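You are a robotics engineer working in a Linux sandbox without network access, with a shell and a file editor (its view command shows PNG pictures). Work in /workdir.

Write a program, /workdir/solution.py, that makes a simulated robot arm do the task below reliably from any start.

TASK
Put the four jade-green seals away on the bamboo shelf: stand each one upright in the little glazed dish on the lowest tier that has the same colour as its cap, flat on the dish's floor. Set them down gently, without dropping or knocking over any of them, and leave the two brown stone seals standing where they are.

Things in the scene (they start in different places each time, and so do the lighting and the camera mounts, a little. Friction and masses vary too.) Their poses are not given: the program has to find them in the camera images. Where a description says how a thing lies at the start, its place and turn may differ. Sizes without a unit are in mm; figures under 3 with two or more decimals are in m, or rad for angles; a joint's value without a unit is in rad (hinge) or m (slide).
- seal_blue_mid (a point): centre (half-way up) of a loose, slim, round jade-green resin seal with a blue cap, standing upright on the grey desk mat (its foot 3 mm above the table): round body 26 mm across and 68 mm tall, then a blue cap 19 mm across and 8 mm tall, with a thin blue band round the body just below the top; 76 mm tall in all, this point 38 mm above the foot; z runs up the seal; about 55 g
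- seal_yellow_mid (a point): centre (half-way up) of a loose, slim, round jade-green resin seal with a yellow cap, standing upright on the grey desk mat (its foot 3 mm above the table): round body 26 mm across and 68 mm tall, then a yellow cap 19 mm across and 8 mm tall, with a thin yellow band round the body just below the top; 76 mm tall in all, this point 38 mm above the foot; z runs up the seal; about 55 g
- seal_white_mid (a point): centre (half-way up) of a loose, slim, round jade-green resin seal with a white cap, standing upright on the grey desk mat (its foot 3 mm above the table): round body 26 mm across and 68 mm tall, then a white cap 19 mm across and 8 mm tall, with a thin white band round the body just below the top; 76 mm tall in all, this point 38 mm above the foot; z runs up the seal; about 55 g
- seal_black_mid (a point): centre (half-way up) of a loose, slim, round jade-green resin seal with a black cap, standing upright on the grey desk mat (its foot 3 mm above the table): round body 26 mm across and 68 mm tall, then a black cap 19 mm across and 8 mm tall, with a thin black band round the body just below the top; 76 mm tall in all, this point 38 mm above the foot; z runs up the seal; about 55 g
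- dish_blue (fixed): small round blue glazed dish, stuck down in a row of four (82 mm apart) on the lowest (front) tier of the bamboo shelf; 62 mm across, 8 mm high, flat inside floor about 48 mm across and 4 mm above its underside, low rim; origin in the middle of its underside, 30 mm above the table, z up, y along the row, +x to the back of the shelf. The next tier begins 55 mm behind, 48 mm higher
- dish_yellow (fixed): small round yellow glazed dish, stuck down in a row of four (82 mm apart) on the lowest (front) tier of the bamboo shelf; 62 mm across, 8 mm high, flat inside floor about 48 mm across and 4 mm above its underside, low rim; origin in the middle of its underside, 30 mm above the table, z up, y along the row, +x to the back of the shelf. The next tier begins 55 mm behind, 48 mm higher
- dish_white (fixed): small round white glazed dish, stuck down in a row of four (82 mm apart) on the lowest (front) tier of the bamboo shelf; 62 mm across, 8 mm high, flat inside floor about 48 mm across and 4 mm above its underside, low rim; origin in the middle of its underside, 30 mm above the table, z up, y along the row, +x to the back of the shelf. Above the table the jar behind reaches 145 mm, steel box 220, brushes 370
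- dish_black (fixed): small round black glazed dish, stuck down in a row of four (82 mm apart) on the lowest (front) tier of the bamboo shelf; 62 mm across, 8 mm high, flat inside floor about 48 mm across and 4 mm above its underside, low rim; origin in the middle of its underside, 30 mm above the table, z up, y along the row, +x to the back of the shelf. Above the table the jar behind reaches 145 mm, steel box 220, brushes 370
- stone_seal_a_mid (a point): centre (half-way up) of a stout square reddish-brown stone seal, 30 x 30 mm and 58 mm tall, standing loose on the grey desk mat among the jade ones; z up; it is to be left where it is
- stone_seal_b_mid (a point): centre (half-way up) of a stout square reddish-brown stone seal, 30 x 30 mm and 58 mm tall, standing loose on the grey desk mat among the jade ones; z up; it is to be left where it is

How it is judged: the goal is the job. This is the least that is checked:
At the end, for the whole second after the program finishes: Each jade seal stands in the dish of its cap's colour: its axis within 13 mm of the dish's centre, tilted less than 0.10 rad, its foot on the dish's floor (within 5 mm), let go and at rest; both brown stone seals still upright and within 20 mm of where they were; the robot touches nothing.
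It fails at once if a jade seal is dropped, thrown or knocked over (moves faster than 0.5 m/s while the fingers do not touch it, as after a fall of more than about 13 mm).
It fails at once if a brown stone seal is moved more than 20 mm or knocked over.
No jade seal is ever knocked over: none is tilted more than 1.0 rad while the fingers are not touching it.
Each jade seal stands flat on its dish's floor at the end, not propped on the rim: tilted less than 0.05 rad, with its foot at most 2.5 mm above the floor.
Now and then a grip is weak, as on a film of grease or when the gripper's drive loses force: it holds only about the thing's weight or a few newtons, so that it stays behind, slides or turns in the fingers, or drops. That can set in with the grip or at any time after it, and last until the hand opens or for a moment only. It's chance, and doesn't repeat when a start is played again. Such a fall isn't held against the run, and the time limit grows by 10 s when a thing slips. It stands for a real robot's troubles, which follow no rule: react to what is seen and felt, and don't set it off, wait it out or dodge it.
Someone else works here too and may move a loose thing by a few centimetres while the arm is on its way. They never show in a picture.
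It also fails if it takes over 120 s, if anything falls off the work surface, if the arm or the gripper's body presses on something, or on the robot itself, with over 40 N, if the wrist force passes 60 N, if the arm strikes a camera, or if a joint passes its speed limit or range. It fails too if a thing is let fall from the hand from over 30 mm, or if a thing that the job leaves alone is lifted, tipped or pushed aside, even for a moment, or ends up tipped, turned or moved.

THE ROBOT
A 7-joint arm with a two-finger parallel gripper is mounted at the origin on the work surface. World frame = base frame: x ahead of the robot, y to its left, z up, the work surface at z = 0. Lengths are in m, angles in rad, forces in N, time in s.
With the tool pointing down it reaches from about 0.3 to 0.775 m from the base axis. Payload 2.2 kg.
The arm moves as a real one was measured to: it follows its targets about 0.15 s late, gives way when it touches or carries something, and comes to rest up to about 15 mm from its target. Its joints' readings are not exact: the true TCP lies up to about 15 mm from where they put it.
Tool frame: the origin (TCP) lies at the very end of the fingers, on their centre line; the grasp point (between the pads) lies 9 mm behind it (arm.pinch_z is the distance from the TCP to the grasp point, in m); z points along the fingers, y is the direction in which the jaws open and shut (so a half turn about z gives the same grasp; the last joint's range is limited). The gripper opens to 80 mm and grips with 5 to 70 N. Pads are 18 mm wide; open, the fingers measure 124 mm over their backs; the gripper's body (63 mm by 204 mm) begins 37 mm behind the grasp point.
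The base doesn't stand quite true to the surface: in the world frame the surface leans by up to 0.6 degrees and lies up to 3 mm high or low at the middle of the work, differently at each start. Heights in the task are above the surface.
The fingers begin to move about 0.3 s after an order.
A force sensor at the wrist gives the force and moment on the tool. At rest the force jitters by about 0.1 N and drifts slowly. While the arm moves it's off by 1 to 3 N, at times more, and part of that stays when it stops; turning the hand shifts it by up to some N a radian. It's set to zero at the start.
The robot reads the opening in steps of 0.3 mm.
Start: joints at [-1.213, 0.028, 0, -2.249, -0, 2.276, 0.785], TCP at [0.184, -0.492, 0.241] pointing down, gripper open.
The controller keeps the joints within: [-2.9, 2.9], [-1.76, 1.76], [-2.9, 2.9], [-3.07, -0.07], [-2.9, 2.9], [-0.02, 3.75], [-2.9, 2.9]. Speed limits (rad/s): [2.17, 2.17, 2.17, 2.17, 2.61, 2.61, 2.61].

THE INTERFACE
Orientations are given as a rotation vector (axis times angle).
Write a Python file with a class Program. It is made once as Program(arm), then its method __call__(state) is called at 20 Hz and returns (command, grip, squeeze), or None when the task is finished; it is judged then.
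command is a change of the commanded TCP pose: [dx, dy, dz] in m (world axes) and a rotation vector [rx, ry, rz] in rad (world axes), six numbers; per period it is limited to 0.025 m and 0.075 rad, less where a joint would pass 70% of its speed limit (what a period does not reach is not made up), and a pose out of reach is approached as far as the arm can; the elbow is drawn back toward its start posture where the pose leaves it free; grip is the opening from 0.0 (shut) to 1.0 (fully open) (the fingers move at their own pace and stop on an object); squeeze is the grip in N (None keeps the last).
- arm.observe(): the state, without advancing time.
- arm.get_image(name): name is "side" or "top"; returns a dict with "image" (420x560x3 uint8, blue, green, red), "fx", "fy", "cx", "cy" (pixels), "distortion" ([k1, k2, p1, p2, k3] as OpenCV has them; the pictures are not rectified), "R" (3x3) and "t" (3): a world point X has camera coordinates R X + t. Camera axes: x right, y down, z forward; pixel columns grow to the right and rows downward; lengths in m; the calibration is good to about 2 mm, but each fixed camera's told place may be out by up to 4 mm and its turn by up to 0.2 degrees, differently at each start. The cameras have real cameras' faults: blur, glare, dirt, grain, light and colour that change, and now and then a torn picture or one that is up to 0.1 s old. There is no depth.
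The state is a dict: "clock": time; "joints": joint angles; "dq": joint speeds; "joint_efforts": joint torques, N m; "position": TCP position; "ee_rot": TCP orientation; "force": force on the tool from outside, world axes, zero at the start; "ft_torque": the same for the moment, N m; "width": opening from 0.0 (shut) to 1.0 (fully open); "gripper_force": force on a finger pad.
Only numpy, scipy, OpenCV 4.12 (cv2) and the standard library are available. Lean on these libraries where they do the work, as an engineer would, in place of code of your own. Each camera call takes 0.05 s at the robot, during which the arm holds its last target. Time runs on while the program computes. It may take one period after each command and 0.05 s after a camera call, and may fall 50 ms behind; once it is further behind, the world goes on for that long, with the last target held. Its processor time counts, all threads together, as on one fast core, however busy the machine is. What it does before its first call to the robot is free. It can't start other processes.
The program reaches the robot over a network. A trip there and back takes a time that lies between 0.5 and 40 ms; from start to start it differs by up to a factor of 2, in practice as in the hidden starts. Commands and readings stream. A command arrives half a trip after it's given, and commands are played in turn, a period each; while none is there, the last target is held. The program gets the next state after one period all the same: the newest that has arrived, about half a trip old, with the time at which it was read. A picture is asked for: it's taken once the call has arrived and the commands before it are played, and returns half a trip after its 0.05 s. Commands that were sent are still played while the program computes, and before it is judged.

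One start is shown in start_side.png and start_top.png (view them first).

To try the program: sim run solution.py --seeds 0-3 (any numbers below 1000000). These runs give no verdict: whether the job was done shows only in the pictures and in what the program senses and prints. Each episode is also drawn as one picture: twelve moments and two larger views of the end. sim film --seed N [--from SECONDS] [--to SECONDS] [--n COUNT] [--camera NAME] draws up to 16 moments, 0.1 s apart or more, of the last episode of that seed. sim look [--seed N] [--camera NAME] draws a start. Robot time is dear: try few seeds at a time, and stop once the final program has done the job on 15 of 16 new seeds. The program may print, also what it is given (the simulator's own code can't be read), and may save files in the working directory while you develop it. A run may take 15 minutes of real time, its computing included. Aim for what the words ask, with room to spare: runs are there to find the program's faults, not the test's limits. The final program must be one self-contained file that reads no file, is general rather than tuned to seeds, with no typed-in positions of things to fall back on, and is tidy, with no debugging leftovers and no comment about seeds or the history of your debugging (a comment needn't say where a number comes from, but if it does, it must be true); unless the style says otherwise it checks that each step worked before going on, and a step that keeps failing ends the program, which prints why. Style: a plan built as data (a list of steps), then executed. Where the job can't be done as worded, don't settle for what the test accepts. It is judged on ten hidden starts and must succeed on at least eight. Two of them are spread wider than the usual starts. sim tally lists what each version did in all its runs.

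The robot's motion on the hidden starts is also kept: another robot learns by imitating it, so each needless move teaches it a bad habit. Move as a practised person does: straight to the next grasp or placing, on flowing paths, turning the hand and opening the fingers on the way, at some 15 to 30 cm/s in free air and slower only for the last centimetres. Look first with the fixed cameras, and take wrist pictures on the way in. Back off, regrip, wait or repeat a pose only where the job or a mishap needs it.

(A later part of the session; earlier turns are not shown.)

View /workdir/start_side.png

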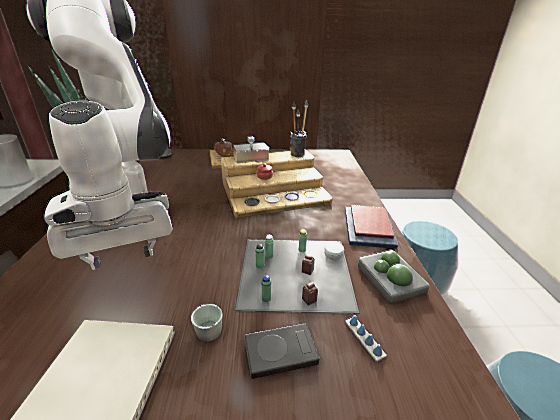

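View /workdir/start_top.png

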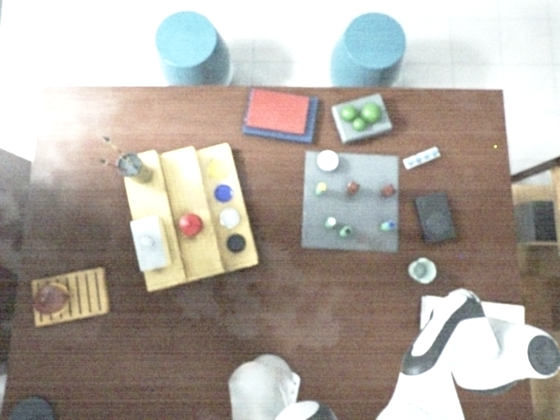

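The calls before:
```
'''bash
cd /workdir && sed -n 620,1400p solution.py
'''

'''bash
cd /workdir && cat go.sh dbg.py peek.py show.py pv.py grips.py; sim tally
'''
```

```text
        middle = np.mean(list(places.values()), axis=0)
        self.stones = find_stones(top, region & (np.hypot(*(PlanView.PLACES - middle).T).T < 0.3))
        for colour, place in places.items():
            self.put(colour, place, MAT_TOP)
        seen = {colour for picture in (side, top) for colour in COLOURS
                if self.see_seal(picture, colour)}
        if len(seen) < len(COLOURS):
            raise Mishap("the jade seals were not all seen clearly")

    def follow_stones(self, top):
        """Keep up with stone seals that someone has moved."""
        covers = self.covers(top)
        for stone in self.stones:
            foot = self.raised(self.x, stone, MAT_TOP)
            shape = [(1, cylinder(foot, 0.018, 0, STONE_HEIGHT))]
            others = [cylinder(np.r_[other, 0], STONE_RADIUS, 0, STONE_HEIGHT)
                      for other in self.stones if (other != stone).any()]
            for reach in (3, 18):
                found = top.match(shape, -GREEN, reach, covers + others)
                if found and found.fit > 0.8 and found.contrast > 0.12:
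                    stone[:] = top.moved(foot, found.shift)[:2]
                    break

    def find_nearby(self, side, colour):
        """Look for a seal standing within some centimetres of where it was."""
        foot = self.foot(self.x, colour)
        found = side.match(seal_shape(foot, side.eye), JADE, (22, 13), self.covers(side, colour))
        if found is None or found.fit < 0.55 or found.contrast < 0.1:
            return False
        place = side.moved(foot, found.shift)[:2]
        if MAT_TOP != self.ground(place) or MAT_TOP != self.levels[colour]:
            return False
        self.put(colour, place, MAT_TOP)
        return self.see_seal(side, colour)

    def find_anywhere(self, top, side, colour):
        """Look all over for a seal that may have fallen and may lie on its side."""
        covers = self.covers(side, colour)
        green = sum(PlanView(picture, 0.025).spots(GREEN, 0.02, 0.05, strict=0.3).clip(0)
                    for picture in (top, side))
        region = PlanView.IN_REACH & (self.from_row(PlanView.PLACES)[1] < 0.1)
        for other in self.loose(colour):
            region &= np.hypot(*(PlanView.PLACES - self.foot(self.x, other)[:2]).T).T > 0.03
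        caps = {ground: cv2.dilate(cap_spots(top, ground + SEAL_RADIUS), np.ones((5, 5)))
                for ground in (MAT_TOP, DISH_FLOOR)}

        def examine(middle, angle):
            """Score, middle, angle, foot, level and axis of a pose; no angle means standing."""
            ground = self.ground(middle)
            level, axis = (ground, UP) if angle is None else (
                ground + SEAL_RADIUS, np.r_[heading(angle), 0])
            foot = self.raised(self.x, middle - SEAL_HEIGHT / 2 * axis[:2], level)
            found = side.match(seal_shape(foot, side.eye, axis), GREEN, 7, covers)
            if found is None or found.fit < 0.35 or found.contrast < 0.08:
                return 0, middle, angle
            foot = side.moved(foot, found.shift)[:2]
            cap = PlanView.at(caps[ground], foot + np.outer((0.072, 0.004), axis[:2]))
            right_way = np.subtract(*cap[:, COLOURS.index(colour)]).clip(-0.3, 0.3)
            score = found.fit * min(found.contrast, 0.25) * (1 + 0.3 * right_way)
            return score, foot + SEAL_HEIGHT / 2 * axis[:2], angle, foot, level, axis

        def best_of(middles, angles):
            poses = [examine(*pose) for pose in product(middles, angles)]
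            return max(poses, key=lambda pose: pose[0])

        best = best_of(PlanView.peaks(green * region, 5), [None, 0, 1, 2])
        best = best_of([best[1]], [None, *np.arange(16) * np.pi / 8])
        if best[2] is not None:
            best = best_of([best[1]], best[2] + np.radians(np.arange(-15, 16, 5)))
        if best[0] == 0:
            return False
        self.put(colour, *best[3:])
        return any([self.see_seal(picture, colour) for picture in (side, top)])


# -------------------------------------------------------------------------------------- motion

# A pose is the grasp point's x, y and z, the hand's yaw, and its lean about the jaws' axis.
PERIOD = 0.05
CRUISE, TURN_RATE = 0.235, 0.8  # over a long stroke, whose peak is half as high again
Stroke = namedtuple("Stroke", "change start duration")


def attitude(pose):
    return Rotation.from_euler("ZY", pose[..., 3:]) * Rotation.from_euler("x", np.pi)


def stroke_time(change):
    return 0.22 + max(np.linalg.norm(change[:3]) / CRUISE, np.linalg.norm(change[3:]) / TURN_RATE)


def displacement(strokes, times):
    """The sum of overlapping strokes, each with a bell-shaped speed."""
    total = np.zeros(np.shape(times) + (5,))
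    for change, start, duration in strokes:
        share = np.clip((times - start) / duration, 0, 1)[..., None]
        total += change * share ** 2 * (3 - 2 * share)
    return total


def hand_balls(opening, foot=None):
    """Spheres (x, y, z, radius) in the hand's frame for the hand and for a held seal's foot."""
    balls = [(0, side * y, z, radius) for side in (-1, 1) for y, z, radius in (
        (opening / 2 + 0.007, 0, 0.011), (opening / 2 + 0.015, -0.022, 0.012),
        (0.015, -0.067, 0.027), (0.047, -0.067, 0.027), (0.079, -0.067, 0.027))]
    balls += [(0, 0, -0.12, 0.05), (0, 0, -0.2, 0.06)]
    if foot is not None:
        balls += [(*share * foot, SEAL_RADIUS + 0.001) for share in (0.4, 0.78)]
    return np.array(balls)


def clearance(poses, balls, obstacles):
    """For each pose, the least gap between the hand's spheres and the obstacles."""
    centres = poses[:, None, :3] + balls[:, :3] @ attitude(poses).inv().as_matrix()
    apart = centres[:, :, None] - obstacles[:, :3]
    beside = np.linalg.norm(apart[..., :2], axis=-1) - obstacles[:, 3]
    return (np.hypot(beside.clip(0), apart[..., 2].clip(0)) - balls[:, 3:]).min((1, 2))


def arc(start, goal, first_rise, gaps):
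    """Overlapping strokes up, across and down: the quickest that keep clear by `gaps(poses)`.

    The hand has gone straight up by `first_rise` when it starts across.
    """
    vertical = np.array([0, 0, 1, 0, 0])
    across = (goal - start) * (1 - vertical)
    across_time = stroke_time(across)
    lowest = max(start[2] + 1.6 * first_rise, goal[2] + 0.015)
    options = []
    for peak in lowest + 0.015 * np.arange(7):
        rise, fall = (peak - start[2]) * vertical, (goal[2] - peak) * vertical
        rise_time = stroke_time(rise)
        risen = 0.5 - np.sin(np.arcsin(1 - 2 * first_rise / max(rise[2], 1e-6)) / 3)
        for wait, overlap in product((0, 0.25, 0.6), (1, 0.7, 0.35)):
            across_start = rise_time * (risen + wait * (1 - risen))
            fall_time = max(stroke_time(fall), overlap * min(across_time, 0.6 - 6 * fall[2]))
            fall_start = max(across_start + across_time - overlap * fall_time, 0.8 * rise_time)
            options.append((fall_start + fall_time, peak, [
                Stroke(rise, 0, rise_time), Stroke(across, across_start, across_time),
                Stroke(fall, fall_start, fall_time)]))
    wanted = min(0.02, *(gaps(np.array([start, goal])) - 0.002))
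    widest = -np.inf, None
    for duration, _, strokes in sorted(options, key=lambda option: option[0] + 5 * option[1]):
        gap = gaps(start + displacement(strokes, np.linspace(0, duration, 50))).min()
        if gap >= wanted:
            return strokes
        if gap > widest[0]:
            widest = gap, strokes
    return widest[1]


class Drive:
    """Makes the true grasp point follow a sum of strokes.

    The arm acts as springs and dampers at the joints and the flange, with dry friction in the
    joints. The target leads the wanted pose by what these take, and feedback trims the rest.
    """
    # Rounded from a fit to logged moves, in SI units.
    JOINT_SPRINGS, FLANGE_SPRINGS = np.diag([36, 23, 46, 24, 31, 26, 10]), np.repeat([680, 13], 3)
    JOINT_DAMPERS, FLANGE_DAMPERS = np.diag([4.8, 5, 5.6, 5.2, 2, 1.5, 0.9]), np.repeat([42, 2], 3)
    FRICTION = np.array([0.83, 1.25, 0.7, 1.0, 0.88, 1.18, 0.54])
    SAG = np.array([0, -0.75, 0, 0.2, 0.25, 0.1, 0])
    # The arm's inertia, lumped at the joints and the flange.
    JOINT_MASSES = np.diag([0.6, 0.7, 0.6, 0.3, 0.1, 0.1, 0.08])
    FLANGE_MASSES = np.repeat([6, 0], 3)
    FLANGE = 0.1034  # behind the grasp point
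    LAG = 0.11  # s by which the arm then follows
    CATCH_UP, TRIM_RATE = 5.0, 0.5  # per s
    CREEP = 0.015  # joint speed from which friction is met in full

    def __init__(self, state, scene, pinch_z):
        self.scene, self.pinch_z = scene, pinch_z
        hand = scene.frames(scene.x, state["joints"])[-1]
        self.base = np.r_[hand[:3, 3], np.arctan2(hand[1, 0], hand[0, 0]), 0]
        self.strokes, self.time, self.pace = [], 0.0, 1.0
        self.sent = state["position"], Rotation.from_rotvec(state["ee_rot"])
        self.history = []  # clock and wanted pose
        self.directions, self.trim, self.error = np.zeros(7), np.zeros(6), np.zeros(6)
        self.in_contact = False

    @property
    def pose(self):
        return self.base + displacement(self.strokes, np.array(self.time))

    @property
    def goal(self):
        return self.base + sum(stroke.change for stroke in self.strokes)

    @property
    def time_left(self):
        return max([stroke.start + stroke.duration - self.time for stroke in self.strokes] + [0])

    def add(self, strokes):
        self.strokes += [stroke._replace(start=stroke.start + self.time) for stroke in strokes]

    def aim(self, goal, duration=None):
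        """Blend in a straight stroke that changes the goal."""
        change = goal - self.goal
        self.add([Stroke(change, 0, duration or stroke_time(change))])

    def halt(self, pose=None):
        self.base, self.strokes, self.pace = self.pose if pose is None else pose, [], 1.0

    def measure_error(self, clock, pose, hand):
        self.history = self.history[-7:] + [(clock, *pose)]
        clocks, *wanted = zip(*self.history)
        due = np.array([np.interp(clock - self.LAG, clocks, values) for values in wanted])
        turn = attitude(due) * Rotation.from_matrix(hand[:3, :3].T)
        self.error = np.r_[due[:3] - hand[:3, 3], turn.as_rotvec()]

    def lead(self, joints, before, pose, after):
        """By how much the target must be ahead of the wanted pose, as a twist."""
        slope, flange = jacobian(joints), jacobian(joints, self.FLANGE)
        inverse, to_twist = np.linalg.pinv(slope), np.eye(6, 5)
        to_twist[3:, 3:] = np.column_stack([UP, np.r_[heading(pose[3] + np.pi / 2), 0]])
        speeds = inverse @ to_twist @ (after - before) / (2 * PERIOD)
        accelerations = inverse @ to_twist @ (after - 2 * pose + before) / PERIOD ** 2
        error = np.zeros(6) if self.in_contact else self.error
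        directions = np.tanh((speeds + self.CATCH_UP * inverse @ error) / self.CREEP)
        self.directions += 0.6 * (directions - self.directions)
        torques = ((self.JOINT_MASSES + flange.T * self.FLANGE_MASSES @ flange) @ accelerations
                   + (self.JOINT_DAMPERS + flange.T * self.FLANGE_DAMPERS @ flange) @ speeds
                   + self.FRICTION * self.directions + self.SAG)
        springs = self.JOINT_SPRINGS + flange.T * self.FLANGE_SPRINGS @ flange
        # Small errors are mostly the lag's; a large one means that part of a command was lost.
        rate = self.TRIM_RATE * np.where(np.abs(error) > np.repeat((0.008, 0.03), 3), 4, 1)
        limit = np.repeat((0.04, 0.2), 3)
        self.trim = np.clip(self.trim + PERIOD * rate * error, -limit, limit)
        return slope @ np.linalg.solve(springs, torques) + self.trim

    def command(self, state):
        """Advance by a period and give the change of the commanded TCP pose."""
        step = PERIOD * self.pace
        self.time += step
        before, pose, after = self.base + displacement(self.strokes,
                                                       self.time + step * np.arange(-1, 2))
        if not self.time_left:
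            self.halt()
        joints = state["joints"]
        read, true = joint_frames(np.array([joints, joints + self.scene.x[Scene.JOINTS]]))[-1]
        self.measure_error(state["clock"], pose, true)
        lead = self.lead(joints, before, pose, after)
        misread = Rotation.from_matrix(read[:3, :3] @ true[:3, :3].T)
        rotation = Rotation.from_rotvec(lead[3:]) * misread * attitude(pose)
        position = (pose[:3] + lead[:3] + read[:3, 3] - true[:3, 3]
                    + rotation.apply([0, 0, self.pinch_z]))
        shift, turn = position - self.sent[0], (rotation * self.sent[1].inv()).as_rotvec()
        shift /= max(1, np.linalg.norm(shift) / 0.024)
        turn /= max(1, np.linalg.norm(turn) / 0.072)
        self.sent = self.sent[0] + shift, Rotation.from_rotvec(turn) * self.sent[1]
        return np.r_[shift, turn]


# ----------------------------------------------------------------------------------------- job

Step = namedtuple("Step", "action colour", defaults=[None])

GRASP_HEIGHT = 0.053  # from the seal's foot
HOVER = 0.055  # above the grasp, which puts the finger tips some 20 mm over the cap
DISH_HOVER = 0.028  # of the seal's foot over the dish's floor
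FALLEN_LEAN = 0.5  # of the hand toward the cap of a lying seal
OPENING, SQUEEZE = 0.058, 25.0
EMPTY, WEAK = 0.014, 8.0  # an opening with nothing between the pads; too little grip
TOUCH, BUMP = 2.0, 7.0  # upward force of a seal on its floor, and of the hand on something
SEATED = 0.009  # a seal this near its dish's middle stands on the floor
TRIES = 4


class Program:
    def __init__(self, arm):
        self.arm, self.scene = arm, Scene()
        self.state = self.drive = self.lookout = None
        self.opening = FULL_OPENING
        self.hand_seen_at = set()  # "mat" and "shelf", once the top camera has seen it there
        self.job = self.run()

    def __call__(self, state):
        self.state = state
        if self.drive is None:
            self.drive = Drive(state, self.scene, self.arm.pinch_z)
            self.lookout = self.drive.goal
        if not next(self.job, False):
            return None
        return self.drive.command(self.state), self.opening / FULL_OPENING, SQUEEZE

    # The plan. A step is a generator that yields once for each period it takes.

    def plan(self):
        """The steps still to do. A fallen seal goes first, then those that hide the others."""
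        scene = self.scene
        left = [colour for colour in COLOURS
                if scene.off_centre(colour) > SEATED or not scene.upright(colour)]
        left.sort(key=lambda colour: (scene.upright(colour), scene.foot(scene.x, colour)[1]))
        routine = self.reach, self.grasp, self.carry, self.set_down, self.let_go
        return [Step(action, colour) for colour in left for action in routine] + [Step(self.finish)]

    def run(self):
        steps, failures = [Step(self.survey)], Counter()
        while steps:
            step = steps.pop(0)
            try:
                yield from step.action(step.colour)
            except Mishap as mishap:
                print(f"{self.state['clock']:.1f} s, {step.action.__name__}: {mishap}")
                failures[step] += 1
                if failures[step] == TRIES:
                    print(f"Giving up, as that step has failed {TRIES} times.")
                    yield from self.free_hand()
                    return
                steps = [Step(self.recover, mishap.colour) if mishap.colour else step]
            else:
                if step.action in (self.survey, self.recover):
                    steps = self.plan()
        print("All four seals stand in their dishes.")

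    # Sensing and waiting

    def look(self, name, count=1):
        """A picture, or the median of several."""
        shots = [self.arm.get_image(name) for _ in range(count)]
        self.state = self.arm.observe()
        if count > 1:
            shots[0]["image"] = np.median([shot["image"] for shot in shots], 0).astype(np.uint8)
        picture = Picture(name, shots[0], self.state)
        picture.mount_error = self.scene.x[Scene.MOUNTS[name]]
        return picture

    def see_hand_at(self, where):
        """The first time at a place, check from above where the hand really is."""
        if where not in self.hand_seen_at and self.scene.see_wrist(self.look("top")):
            self.hand_seen_at.add(where)

    @property
    def width(self):
        return self.state["width"] * FULL_OPENING

    def until(self, done, patience=15.0):
        """Let the arm move on until `done()`; returns whether that came about in time."""
        deadline = self.state["clock"] + patience
        while not done():
            if self.state["clock"] > deadline:
                return False
            yield True
        return True

    def arrive(self, early=0.0, unless=lambda: False):
        yield from self.until(lambda: self.drive.time_left <= early or unless())

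    def settle(self):
        yield from self.until(lambda: np.linalg.norm(self.drive.error[:2]) < 0.004, 1.5)

    # Poses and moves

    def grasp_pose(self, colour):
        """The grasp with room for the hand that needs the least turn on the way to the shelf."""
        scene = self.scene
        axis = scene.axes[colour]
        point = scene.foot(scene.x, colour) + GRASP_HEIGHT * axis
        bearing = np.arctan2(point[1], point[0])
        if scene.upright(colour):
            turns = np.linspace(-0.8, 2.3, 32)
            yaws = np.clip(scene.row_angle - np.pi / 2 + turns, bearing - 1.9, bearing + 3.4)
            poses = np.array([[*point, yaw, 0] for yaw in yaws])
        else:
            # Of the two ways to lean toward the cap, the one that the wrist's range allows.
            toward_cap = (np.arctan2(axis[1], axis[0]) - bearing + 2.8) % (2 * np.pi) - 2.8
            yaw, lean = ((toward_cap, FALLEN_LEAN) if toward_cap > -1.2
                         else (toward_cap + np.pi, -FALLEN_LEAN))
            turns, poses = np.zeros(1), np.array([[*point + 0.003 * UP, bearing + yaw, lean]])
        gaps = clearance(poses, hand_balls(OPENING), scene.obstacles(colour))
        best = np.argmax(np.minimum(gaps, 0.015) - 0.005 * np.abs(turns))
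        if gaps[best] < 0:
            raise Mishap(f"there is no room for the hand at the {colour} seal", colour)
        return poses[best]

    def dish_turn(self, yaw, lean):
        """Yaw and lean that have the seal upright and the jaws along the row, from the grasp's."""
        facing = self.scene.row_angle - np.pi / 2
        if abs(lean) < FALLEN_LEAN / 2:
            return facing + np.clip(yaw - facing, -0.2, 0.2), 0.0
        return facing + np.pi * (lean > 0), lean - np.sign(lean) * np.pi / 2

    def dish_pose(self, colour, turn, height):
        """The pose that has the held seal's foot `height` over its dish's floor."""
        scene = self.scene
        pose = np.r_[scene.dish(scene.x, colour, DISH_FLOOR + height), turn]
        pose[:3] -= attitude(pose).apply(scene.in_hand(scene.x))
        return pose

    def travel(self, goal, first_rise):
        scene = self.scene
        obstacles = scene.obstacles()
        balls = (hand_balls(2 * SEAL_RADIUS, scene.in_hand(scene.x)) if scene.held
                 else hand_balls(OPENING))
        self.drive.add(arc(self.drive.goal, goal, first_rise,
                           lambda poses: clearance(poses, balls, obstacles)))

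    def over_seals(self):
        """The height of the grasp point at which the fingers pass over every seal on the mat."""
        return self.scene.raised(self.scene.x, self.drive.goal[:2], MAT_TOP + GRASP_HEIGHT)[2] + HOVER

    def stop_here(self):
        pose = self.drive.pose
        pose[2] = self.scene.frames(self.scene.x, self.state["joints"])[-1][2, 3]
        self.drive.halt(pose)

    def free_hand(self):
        """Come to a stop and open the fingers."""
        for pace in (0.8, 0.6, 0.4, 0.2):
            if self.drive.time_left:
                self.drive.pace = pace
                yield True
        self.drive.halt()
        self.drive.in_contact, self.scene.held, self.opening = False, None, OPENING
        yield from self.until(lambda: self.width > OPENING - 0.006, 1.5)

    # The steps

    def survey(self, _):
        top, side = self.look("top", 3), self.look("side", 5)
        self.scene.survey(top, side)
        self.scene.see_pads(side)
        yield from ()

    def reach(self, colour):
        """Go over the seal and check that it is still there; follow it if it has been moved."""
        scene, drive = self.scene, self.drive
        self.opening = OPENING
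        for _ in range(TRIES):
            hover = self.grasp_pose(colour)
            hover[2] = max(hover[2] + HOVER, scene.levels[colour] + GRASP_HEIGHT + 0.04)
            if np.linalg.norm((hover - drive.goal)[:3]) < 0.06 and drive.goal[2] > hover[2] - 0.01:
                drive.aim(hover)
            else:
                self.travel(hover, 0.02 if drive.goal[2] < hover[2] else 0.0)
            yield from self.arrive(0.05)
            if not scene.upright(colour):
                return (yield from self.settle())  # the leaning hand hides it from both cameras
            self.see_hand_at("mat")
            side = self.look("side")
            scene.see_pads(side)
            if scene.see_seal(side, colour, least_fit=0.6):
                break
            side = self.look("side", 3)
            if scene.see_seal(side, colour):
                break
            if not scene.find_nearby(side, colour):
                raise Mishap(f"the {colour} seal is not where it was", colour)
        else:
            raise Mishap(f"the {colour} seal does not stay put", colour)
        for other in scene.loose(colour):
            if np.linalg.norm(scene.foot(scene.x, other)[:2] - hover[:2]) < 0.12:
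                if scene.upright(other) and not scene.see_seal(side, other):
                    scene.find_nearby(side, other)

    def grasp(self, colour):
        scene, drive = self.scene, self.drive
        pose = self.grasp_pose(colour)
        gap = clearance(np.r_[pose[:3], drive.goal[3:]][None], hand_balls(OPENING),
                        scene.obstacles(colour))
        if gap > 0.005:
            pose[3:] = drive.goal[3:]
        elif abs(pose[3] - drive.goal[3]) > 0.1:
            drive.aim(np.r_[drive.goal[:3], pose[3:]])
            yield from self.arrive()
        yield from self.settle()

        unloaded = self.state["force"][2]
        drive.aim(pose, 0.25 + 6.5 * (drive.goal[2] - pose[2]))
        yield from self.arrive(unless=lambda: self.state["force"][2] > unloaded + BUMP)
        if self.state["force"][2] > unloaded + BUMP:
            self.stop_here()
            raise Mishap(f"the hand met something on its way down to the {colour} seal", colour)

        self.opening = 0.0
        yield from self.until(lambda: self.width < OPENING - 0.003, 1.0)
        if scene.upright(colour):
            scene.see_wrist(self.look("top"))
        yield from self.until(lambda: self.state["gripper_force"] > WEAK, 0.8)
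        if abs(self.width - 2 * SEAL_RADIUS) > 0.003:
            raise Mishap(f"the fingers missed the {colour} seal", colour)
        if self.state["gripper_force"] <= WEAK:
            raise Mishap(f"the grip on the {colour} seal is weak", colour)
        scene.take(colour, self.state["joints"])

    def carry(self, colour):
        """Bring the seal over its dish and check how it now sits in the hand."""
        scene, drive = self.scene, self.drive
        first_rise = 0.038 if scene.upright(colour) else 0.07
        self.travel(self.dish_pose(colour, self.dish_turn(*drive.goal[3:]), DISH_HOVER), first_rise)
        yield from self.arrive(0.05, unless=lambda: self.width < 2 * SEAL_RADIUS - 0.004)
        if self.width > EMPTY and drive.time_left > 0.05:
            # It has slid down to its cap and hangs lower.
            slide = SEAL_HEIGHT - GRASP_HEIGHT
            scene.reset(Scene.SLIDE, (0, 0, slide), (0.002, 0.001, 0.006))
            drive.aim(drive.goal + (0, 0, slide, 0, 0))
            yield from self.arrive(0.05, unless=lambda: self.width < EMPTY)
        if self.width < EMPTY:
            raise Mishap(f"the {colour} seal slipped out of the hand", colour)
        if scene.upright(colour):
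            self.see_hand_at("shelf")
            if not scene.see_held(self.look("side")):
                scene.reset(Scene.SLIDE, (0, 0, 0.012), (0.003, 0.001, 0.012))
                if not scene.see_held(self.look("side", 3)):
                    print(f"The {colour} seal is felt but not seen in the hand; going by touch.")

    def set_down(self, colour):
        """Lower the seal, slowly at the end, until the dish carries it."""
        drive = self.drive
        turn = drive.goal[3:]
        yield from self.settle()
        unloaded, loads = self.state["force"][2], [0.0]

        def ended():
            loads.append(self.state["force"][2] - unloaded)
            return min(loads[-2:]) > TOUCH or loads[-1] > BUMP or self.width < EMPTY

        near = self.dish_pose(colour, turn, 0.008)
        drive.aim(near, 0.45)
        drive.add([Stroke(self.dish_pose(colour, turn, -0.009) - near, 0.25, 1.05)])
        # A weak grip lets the seal slide up unfelt, but the way ends well below the floor.
        yield from self.until(ended, 1.6)
        self.stop_here()
        if self.width < EMPTY:
            raise Mishap(f"the {colour} seal slipped out of the hand", colour)
        drive.in_contact = True

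    def let_go(self, colour):
        """Open the fingers; while they get going, look at the hand and the rest of the seals."""
        scene = self.scene
        self.opening = OPENING
        yield True
        top, side = self.look("top"), self.look("side")
        if scene.upright(colour):
            scene.see_wrist(top)
        scene.leave(self.state["joints"])
        scene.follow_stones(top)
        for other in scene.loose():
            if scene.levels[other] == MAT_TOP and not scene.see_seal(side, other):
                scene.find_nearby(side, other)
        if not (yield from self.until(lambda: self.width > 0.04, 1.5)):
            raise Mishap(f"the fingers did not let go of the {colour} seal", colour)
        self.drive.in_contact = False

    def finish(self, _):
        """Leave the shelf and check that every seal stands in its dish."""
        scene, drive = self.scene, self.drive
        if np.linalg.norm(drive.goal - self.lookout) > 0.01:
            away = drive.goal[:2] + 0.06 * heading(scene.row_angle - np.pi / 2)
            self.travel(np.r_[away, drive.goal[2] + 0.1, drive.goal[3], 0], 0.03)
            yield from self.arrive()
        side = self.look("side", 3)
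        for colour in COLOURS:
            if not scene.see_seal(side, colour) or scene.off_centre(colour) > SEATED:
                raise Mishap(f"the {colour} seal does not look seated in its dish", colour)

    def recover(self, colour):
        """Find the seal again: from here if it still stands nearby, else from the lookout."""
        scene = self.scene
        yield from self.free_hand()
        if scene.upright(colour) and scene.find_nearby(self.look("side", 3), colour):
            if self.drive.goal[2] < self.over_seals() - 0.01:
                self.drive.aim(np.r_[self.drive.goal[:2], self.over_seals(), self.drive.goal[3:]])
                yield from self.arrive()
            return
        if np.linalg.norm(self.drive.goal - self.lookout) > 0.01:
            self.travel(self.lookout, 0.05)
            yield from self.arrive()
        top, side = self.look("top", 3), self.look("side", 5)
        scene.follow_stones(top)
        for seal in (colour, *scene.loose(colour)):
            if seal == colour or not scene.see_seal(side, seal):
                if not scene.find_anywhere(top, side, seal):
                    raise Mishap(f"the {seal} seal was not found", seal)
```

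```text
cat solution.py dbg.py $2 > dev.py
sim run dev.py --seeds $1 > last.txt; python3 - <<'P'
import re,os
for l in open('last.txt'):
    m=re.match(r'seed (\d+):',l)
    if m:s=m[1]
    m=re.search(r'LOG (\S+)',l)
    if m: os.rename(m[1],f'runs/{s}.pkl')
    if 'drawn' not in l and 'printed' not in l: print(l.rstrip().replace("(forces smoothed over 0.04 s; joint_speed as a share of its limit)","").replace('np.float64',''))
P

# ---- development instrumentation
import pickle, sys, time
_L={'ticks':[],'pics':[],'ev':[]}
_P=Program
_om=Picture.match
def _m(self,*a,**k):
    t=time.process_time();r=_om(self,*a,**k);_m.last=r;f=sys._getframe(1)
    if f.f_code.co_name in('find_nearby','follow_stones'): _L['ev'].append('%6.2f %s %s %s %s %.0fms'%(self.clock,self.name,f.f_code.co_name,f.f_locals.get('colour',''),r and '%5.2f %5.2f f%.2f c%.2f'%(*r.shift,r.fit,r.contrast),(time.process_time()-t)*1e3))
    return r
Picture.match=_m
_os=Scene.sight
def _sg(self,pic,*a,**k):
    t=time.process_time();r=_os(self,pic,*a,**k);f=sys._getframe(1);l=_m.last
    _L['ev'].append('%6.2f %s %s %s '%(pic.clock,pic.name,f.f_code.co_name,f.f_locals.get('colour',''))+(('%5.2f %5.2f f%.2f c%.2f'%(*l.shift,l.fit,l.contrast)) if l else 'None')+('' if r else ' REJ')+' %.0fms'%((time.process_time()-t)*1e3)+' drift %.2f %.2f'%tuple(pic.drift()))
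    return r
Scene.sight=_sg
class Program(_P):
    def look(self,*a):
        import copy
        p=_P.look(self,*a);p.clock=self.state['clock'];_L['pics'].append((p.name,self.state,p.image,copy.deepcopy({k:v for k,v in p.__dict__.items() if k!='image'}),copy.deepcopy(self.scene.__dict__)));return p
    def where(self):
        g=self.job;n=[]
        while g is not None and getattr(g,'gi_frame',None) is not None:
            if g.gi_code.co_name!='run':n.append(g.gi_code.co_name)
            g=g.gi_yieldfrom if not g.gi_running else None
        return '/'.join(n[:2])
    def __call__(self,st):
        try: r=_P.__call__(self,st)
        except Exception:
            import traceback;print('%.2f'%st['clock'],traceback.format_exc()[-600:]);r=None
        sc=self.scene
        _L['ticks'].append(dict(st=self.state,pose=self.drive.pose,err=self.drive.error.copy(),w=self.where(),x=sc.x.copy(),open=self.opening,trim=self.drive.trim.copy(),foot=sc.held_foot(sc.x,self.state['joints'])-sc.dish(sc.x,sc.held) if sc.held else None,cmd=r and r[0]))
        if r is None:
            name='runs/r%.5f.pkl'%_L['pics'][0][3]['eye'][0];pickle.dump(_L,open(name,'wb'))
            print('LOG',name,'off mm',{c:round(sc.off_centre(c)*1e3,1) for c in sc.levels})
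        return r
_Q=Program
class Program(_Q):
    def run(self):
        yield from _Q.run(self)
        self.travel(np.array([.4,-.3,.2,-1.2,0]),.02);yield from self.arrive()
        self.look('top',3);self.look('side',3)
import pickle,sys,numpy as np
np.set_printoptions(precision=1,suppress=True,linewidth=200)
L=pickle.load(open(f'runs/{sys.argv[1]}.pkl','rb'));a,b=float(sys.argv[2]),float(sys.argv[3])
O=[(float(e[:6]),e) for e in L['ev']]
if len(sys.argv)<5:
  for t in L['ticks']:
    s=t['st'];O.append((s['clock']+1e-4,'%6.2f %-16s ref%s err%s F%s w%.1f g%.1f %s'%(s['clock'],t['w'][:16],t['pose'][:3]*1e3,t['err']*1e3,s['force'],s['width']*80,s['gripper_force'],'' if t['foot'] is None or abs(t['foot']).max()>.05 else t['foot']*1e3)))
for t,e in sorted(O,key=lambda o:o[0]):
    if a<=t<=b:print(e)
import pickle,sys,cv2,numpy as np
T=[]
for a in sys.argv[1:]:
    s,t,n=a.split(':');L=pickle.load(open(f'runs/{s}.pkl','rb'))
    p=min([p for p in L['pics'] if p[0]==n],key=lambda p:abs(p[1]['clock']-float(t)))
    im=p[2][150:330,190:390] if n=='side' else p[2][90:333,160:430]
    im=cv2.resize(im,(640,576),interpolation=cv2.INTER_CUBIC);cv2.putText(im,'%s %.2f'%(s,p[1]['clock']),(5,25),0,.8,(0,255,255),2);T.append(im)
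while len(T)%3:T.append(T[0]*0)
cv2.imwrite('pics/a.png',np.vstack([np.hstack(T[k:k+3]) for k in range(0,len(T),3)]))
import pickle,sys
for s in sys.argv[1:]:
    T=pickle.load(open(f'runs/{s}.pkl','rb'))['ticks'];last=None;o=[]
    for t in T:
        g=t['st']['gripper_force'];w=t['st']['width']*80
        if t['open']==0 and t['w'].startswith(('carry','set_down','stand')) and (g<23.5 or w<24):
            k=(round(g),round(w))
            if k!=last:o.append('%.2f %s g%.1f w%.1f'%(t['st']['clock'],t['w'][:5],g,w))
            last=k
        else:last=None
    if o:print(s,o[:14])
version 1, cap.py: 8 runs, on seeds 0-7; peak wrist force 0 N, highest fall 0 mm, largest shift of a thing to be left alone 0 mm
version 2, cap2.py: 2 runs, on seeds 0-1; peak wrist force 2 N, highest fall 0 mm, largest shift of a thing to be left alone 0 mm
version 3, cap.py: 24 runs, on seeds 8-31; peak wrist force 0 N, highest fall 0 mm, largest shift of a thing to be left alone 0 mm
version 4, cap3.py: 4 runs, on seeds 2-3,5,7; peak wrist force 3 N, highest fall 0 mm, largest shift of a thing to be left alone 0 mm
version 5, dev.py: 1 runs, on seeds 0; peak wrist force 7 N, highest fall 3 mm, largest shift of a thing to be left alone 0 mm
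version 6, dev.py: 2 runs, on seeds 1-2; peak wrist force 6 N, highest fall 0 mm, largest shift of a thing to be left alone 0 mm
version 7, dev.py: 8 runs, on seeds 3-10; peak wrist force 9 N, highest fall 0 mm, largest shift of a thing to be left alone 0 mm
version 8, dev.py: 4 runs, on seeds 11-14; peak wrist force 8 N, highest fall 0 mm, largest shift of a thing to be left alone 0 mm
The program as it stands hasn't run.
```

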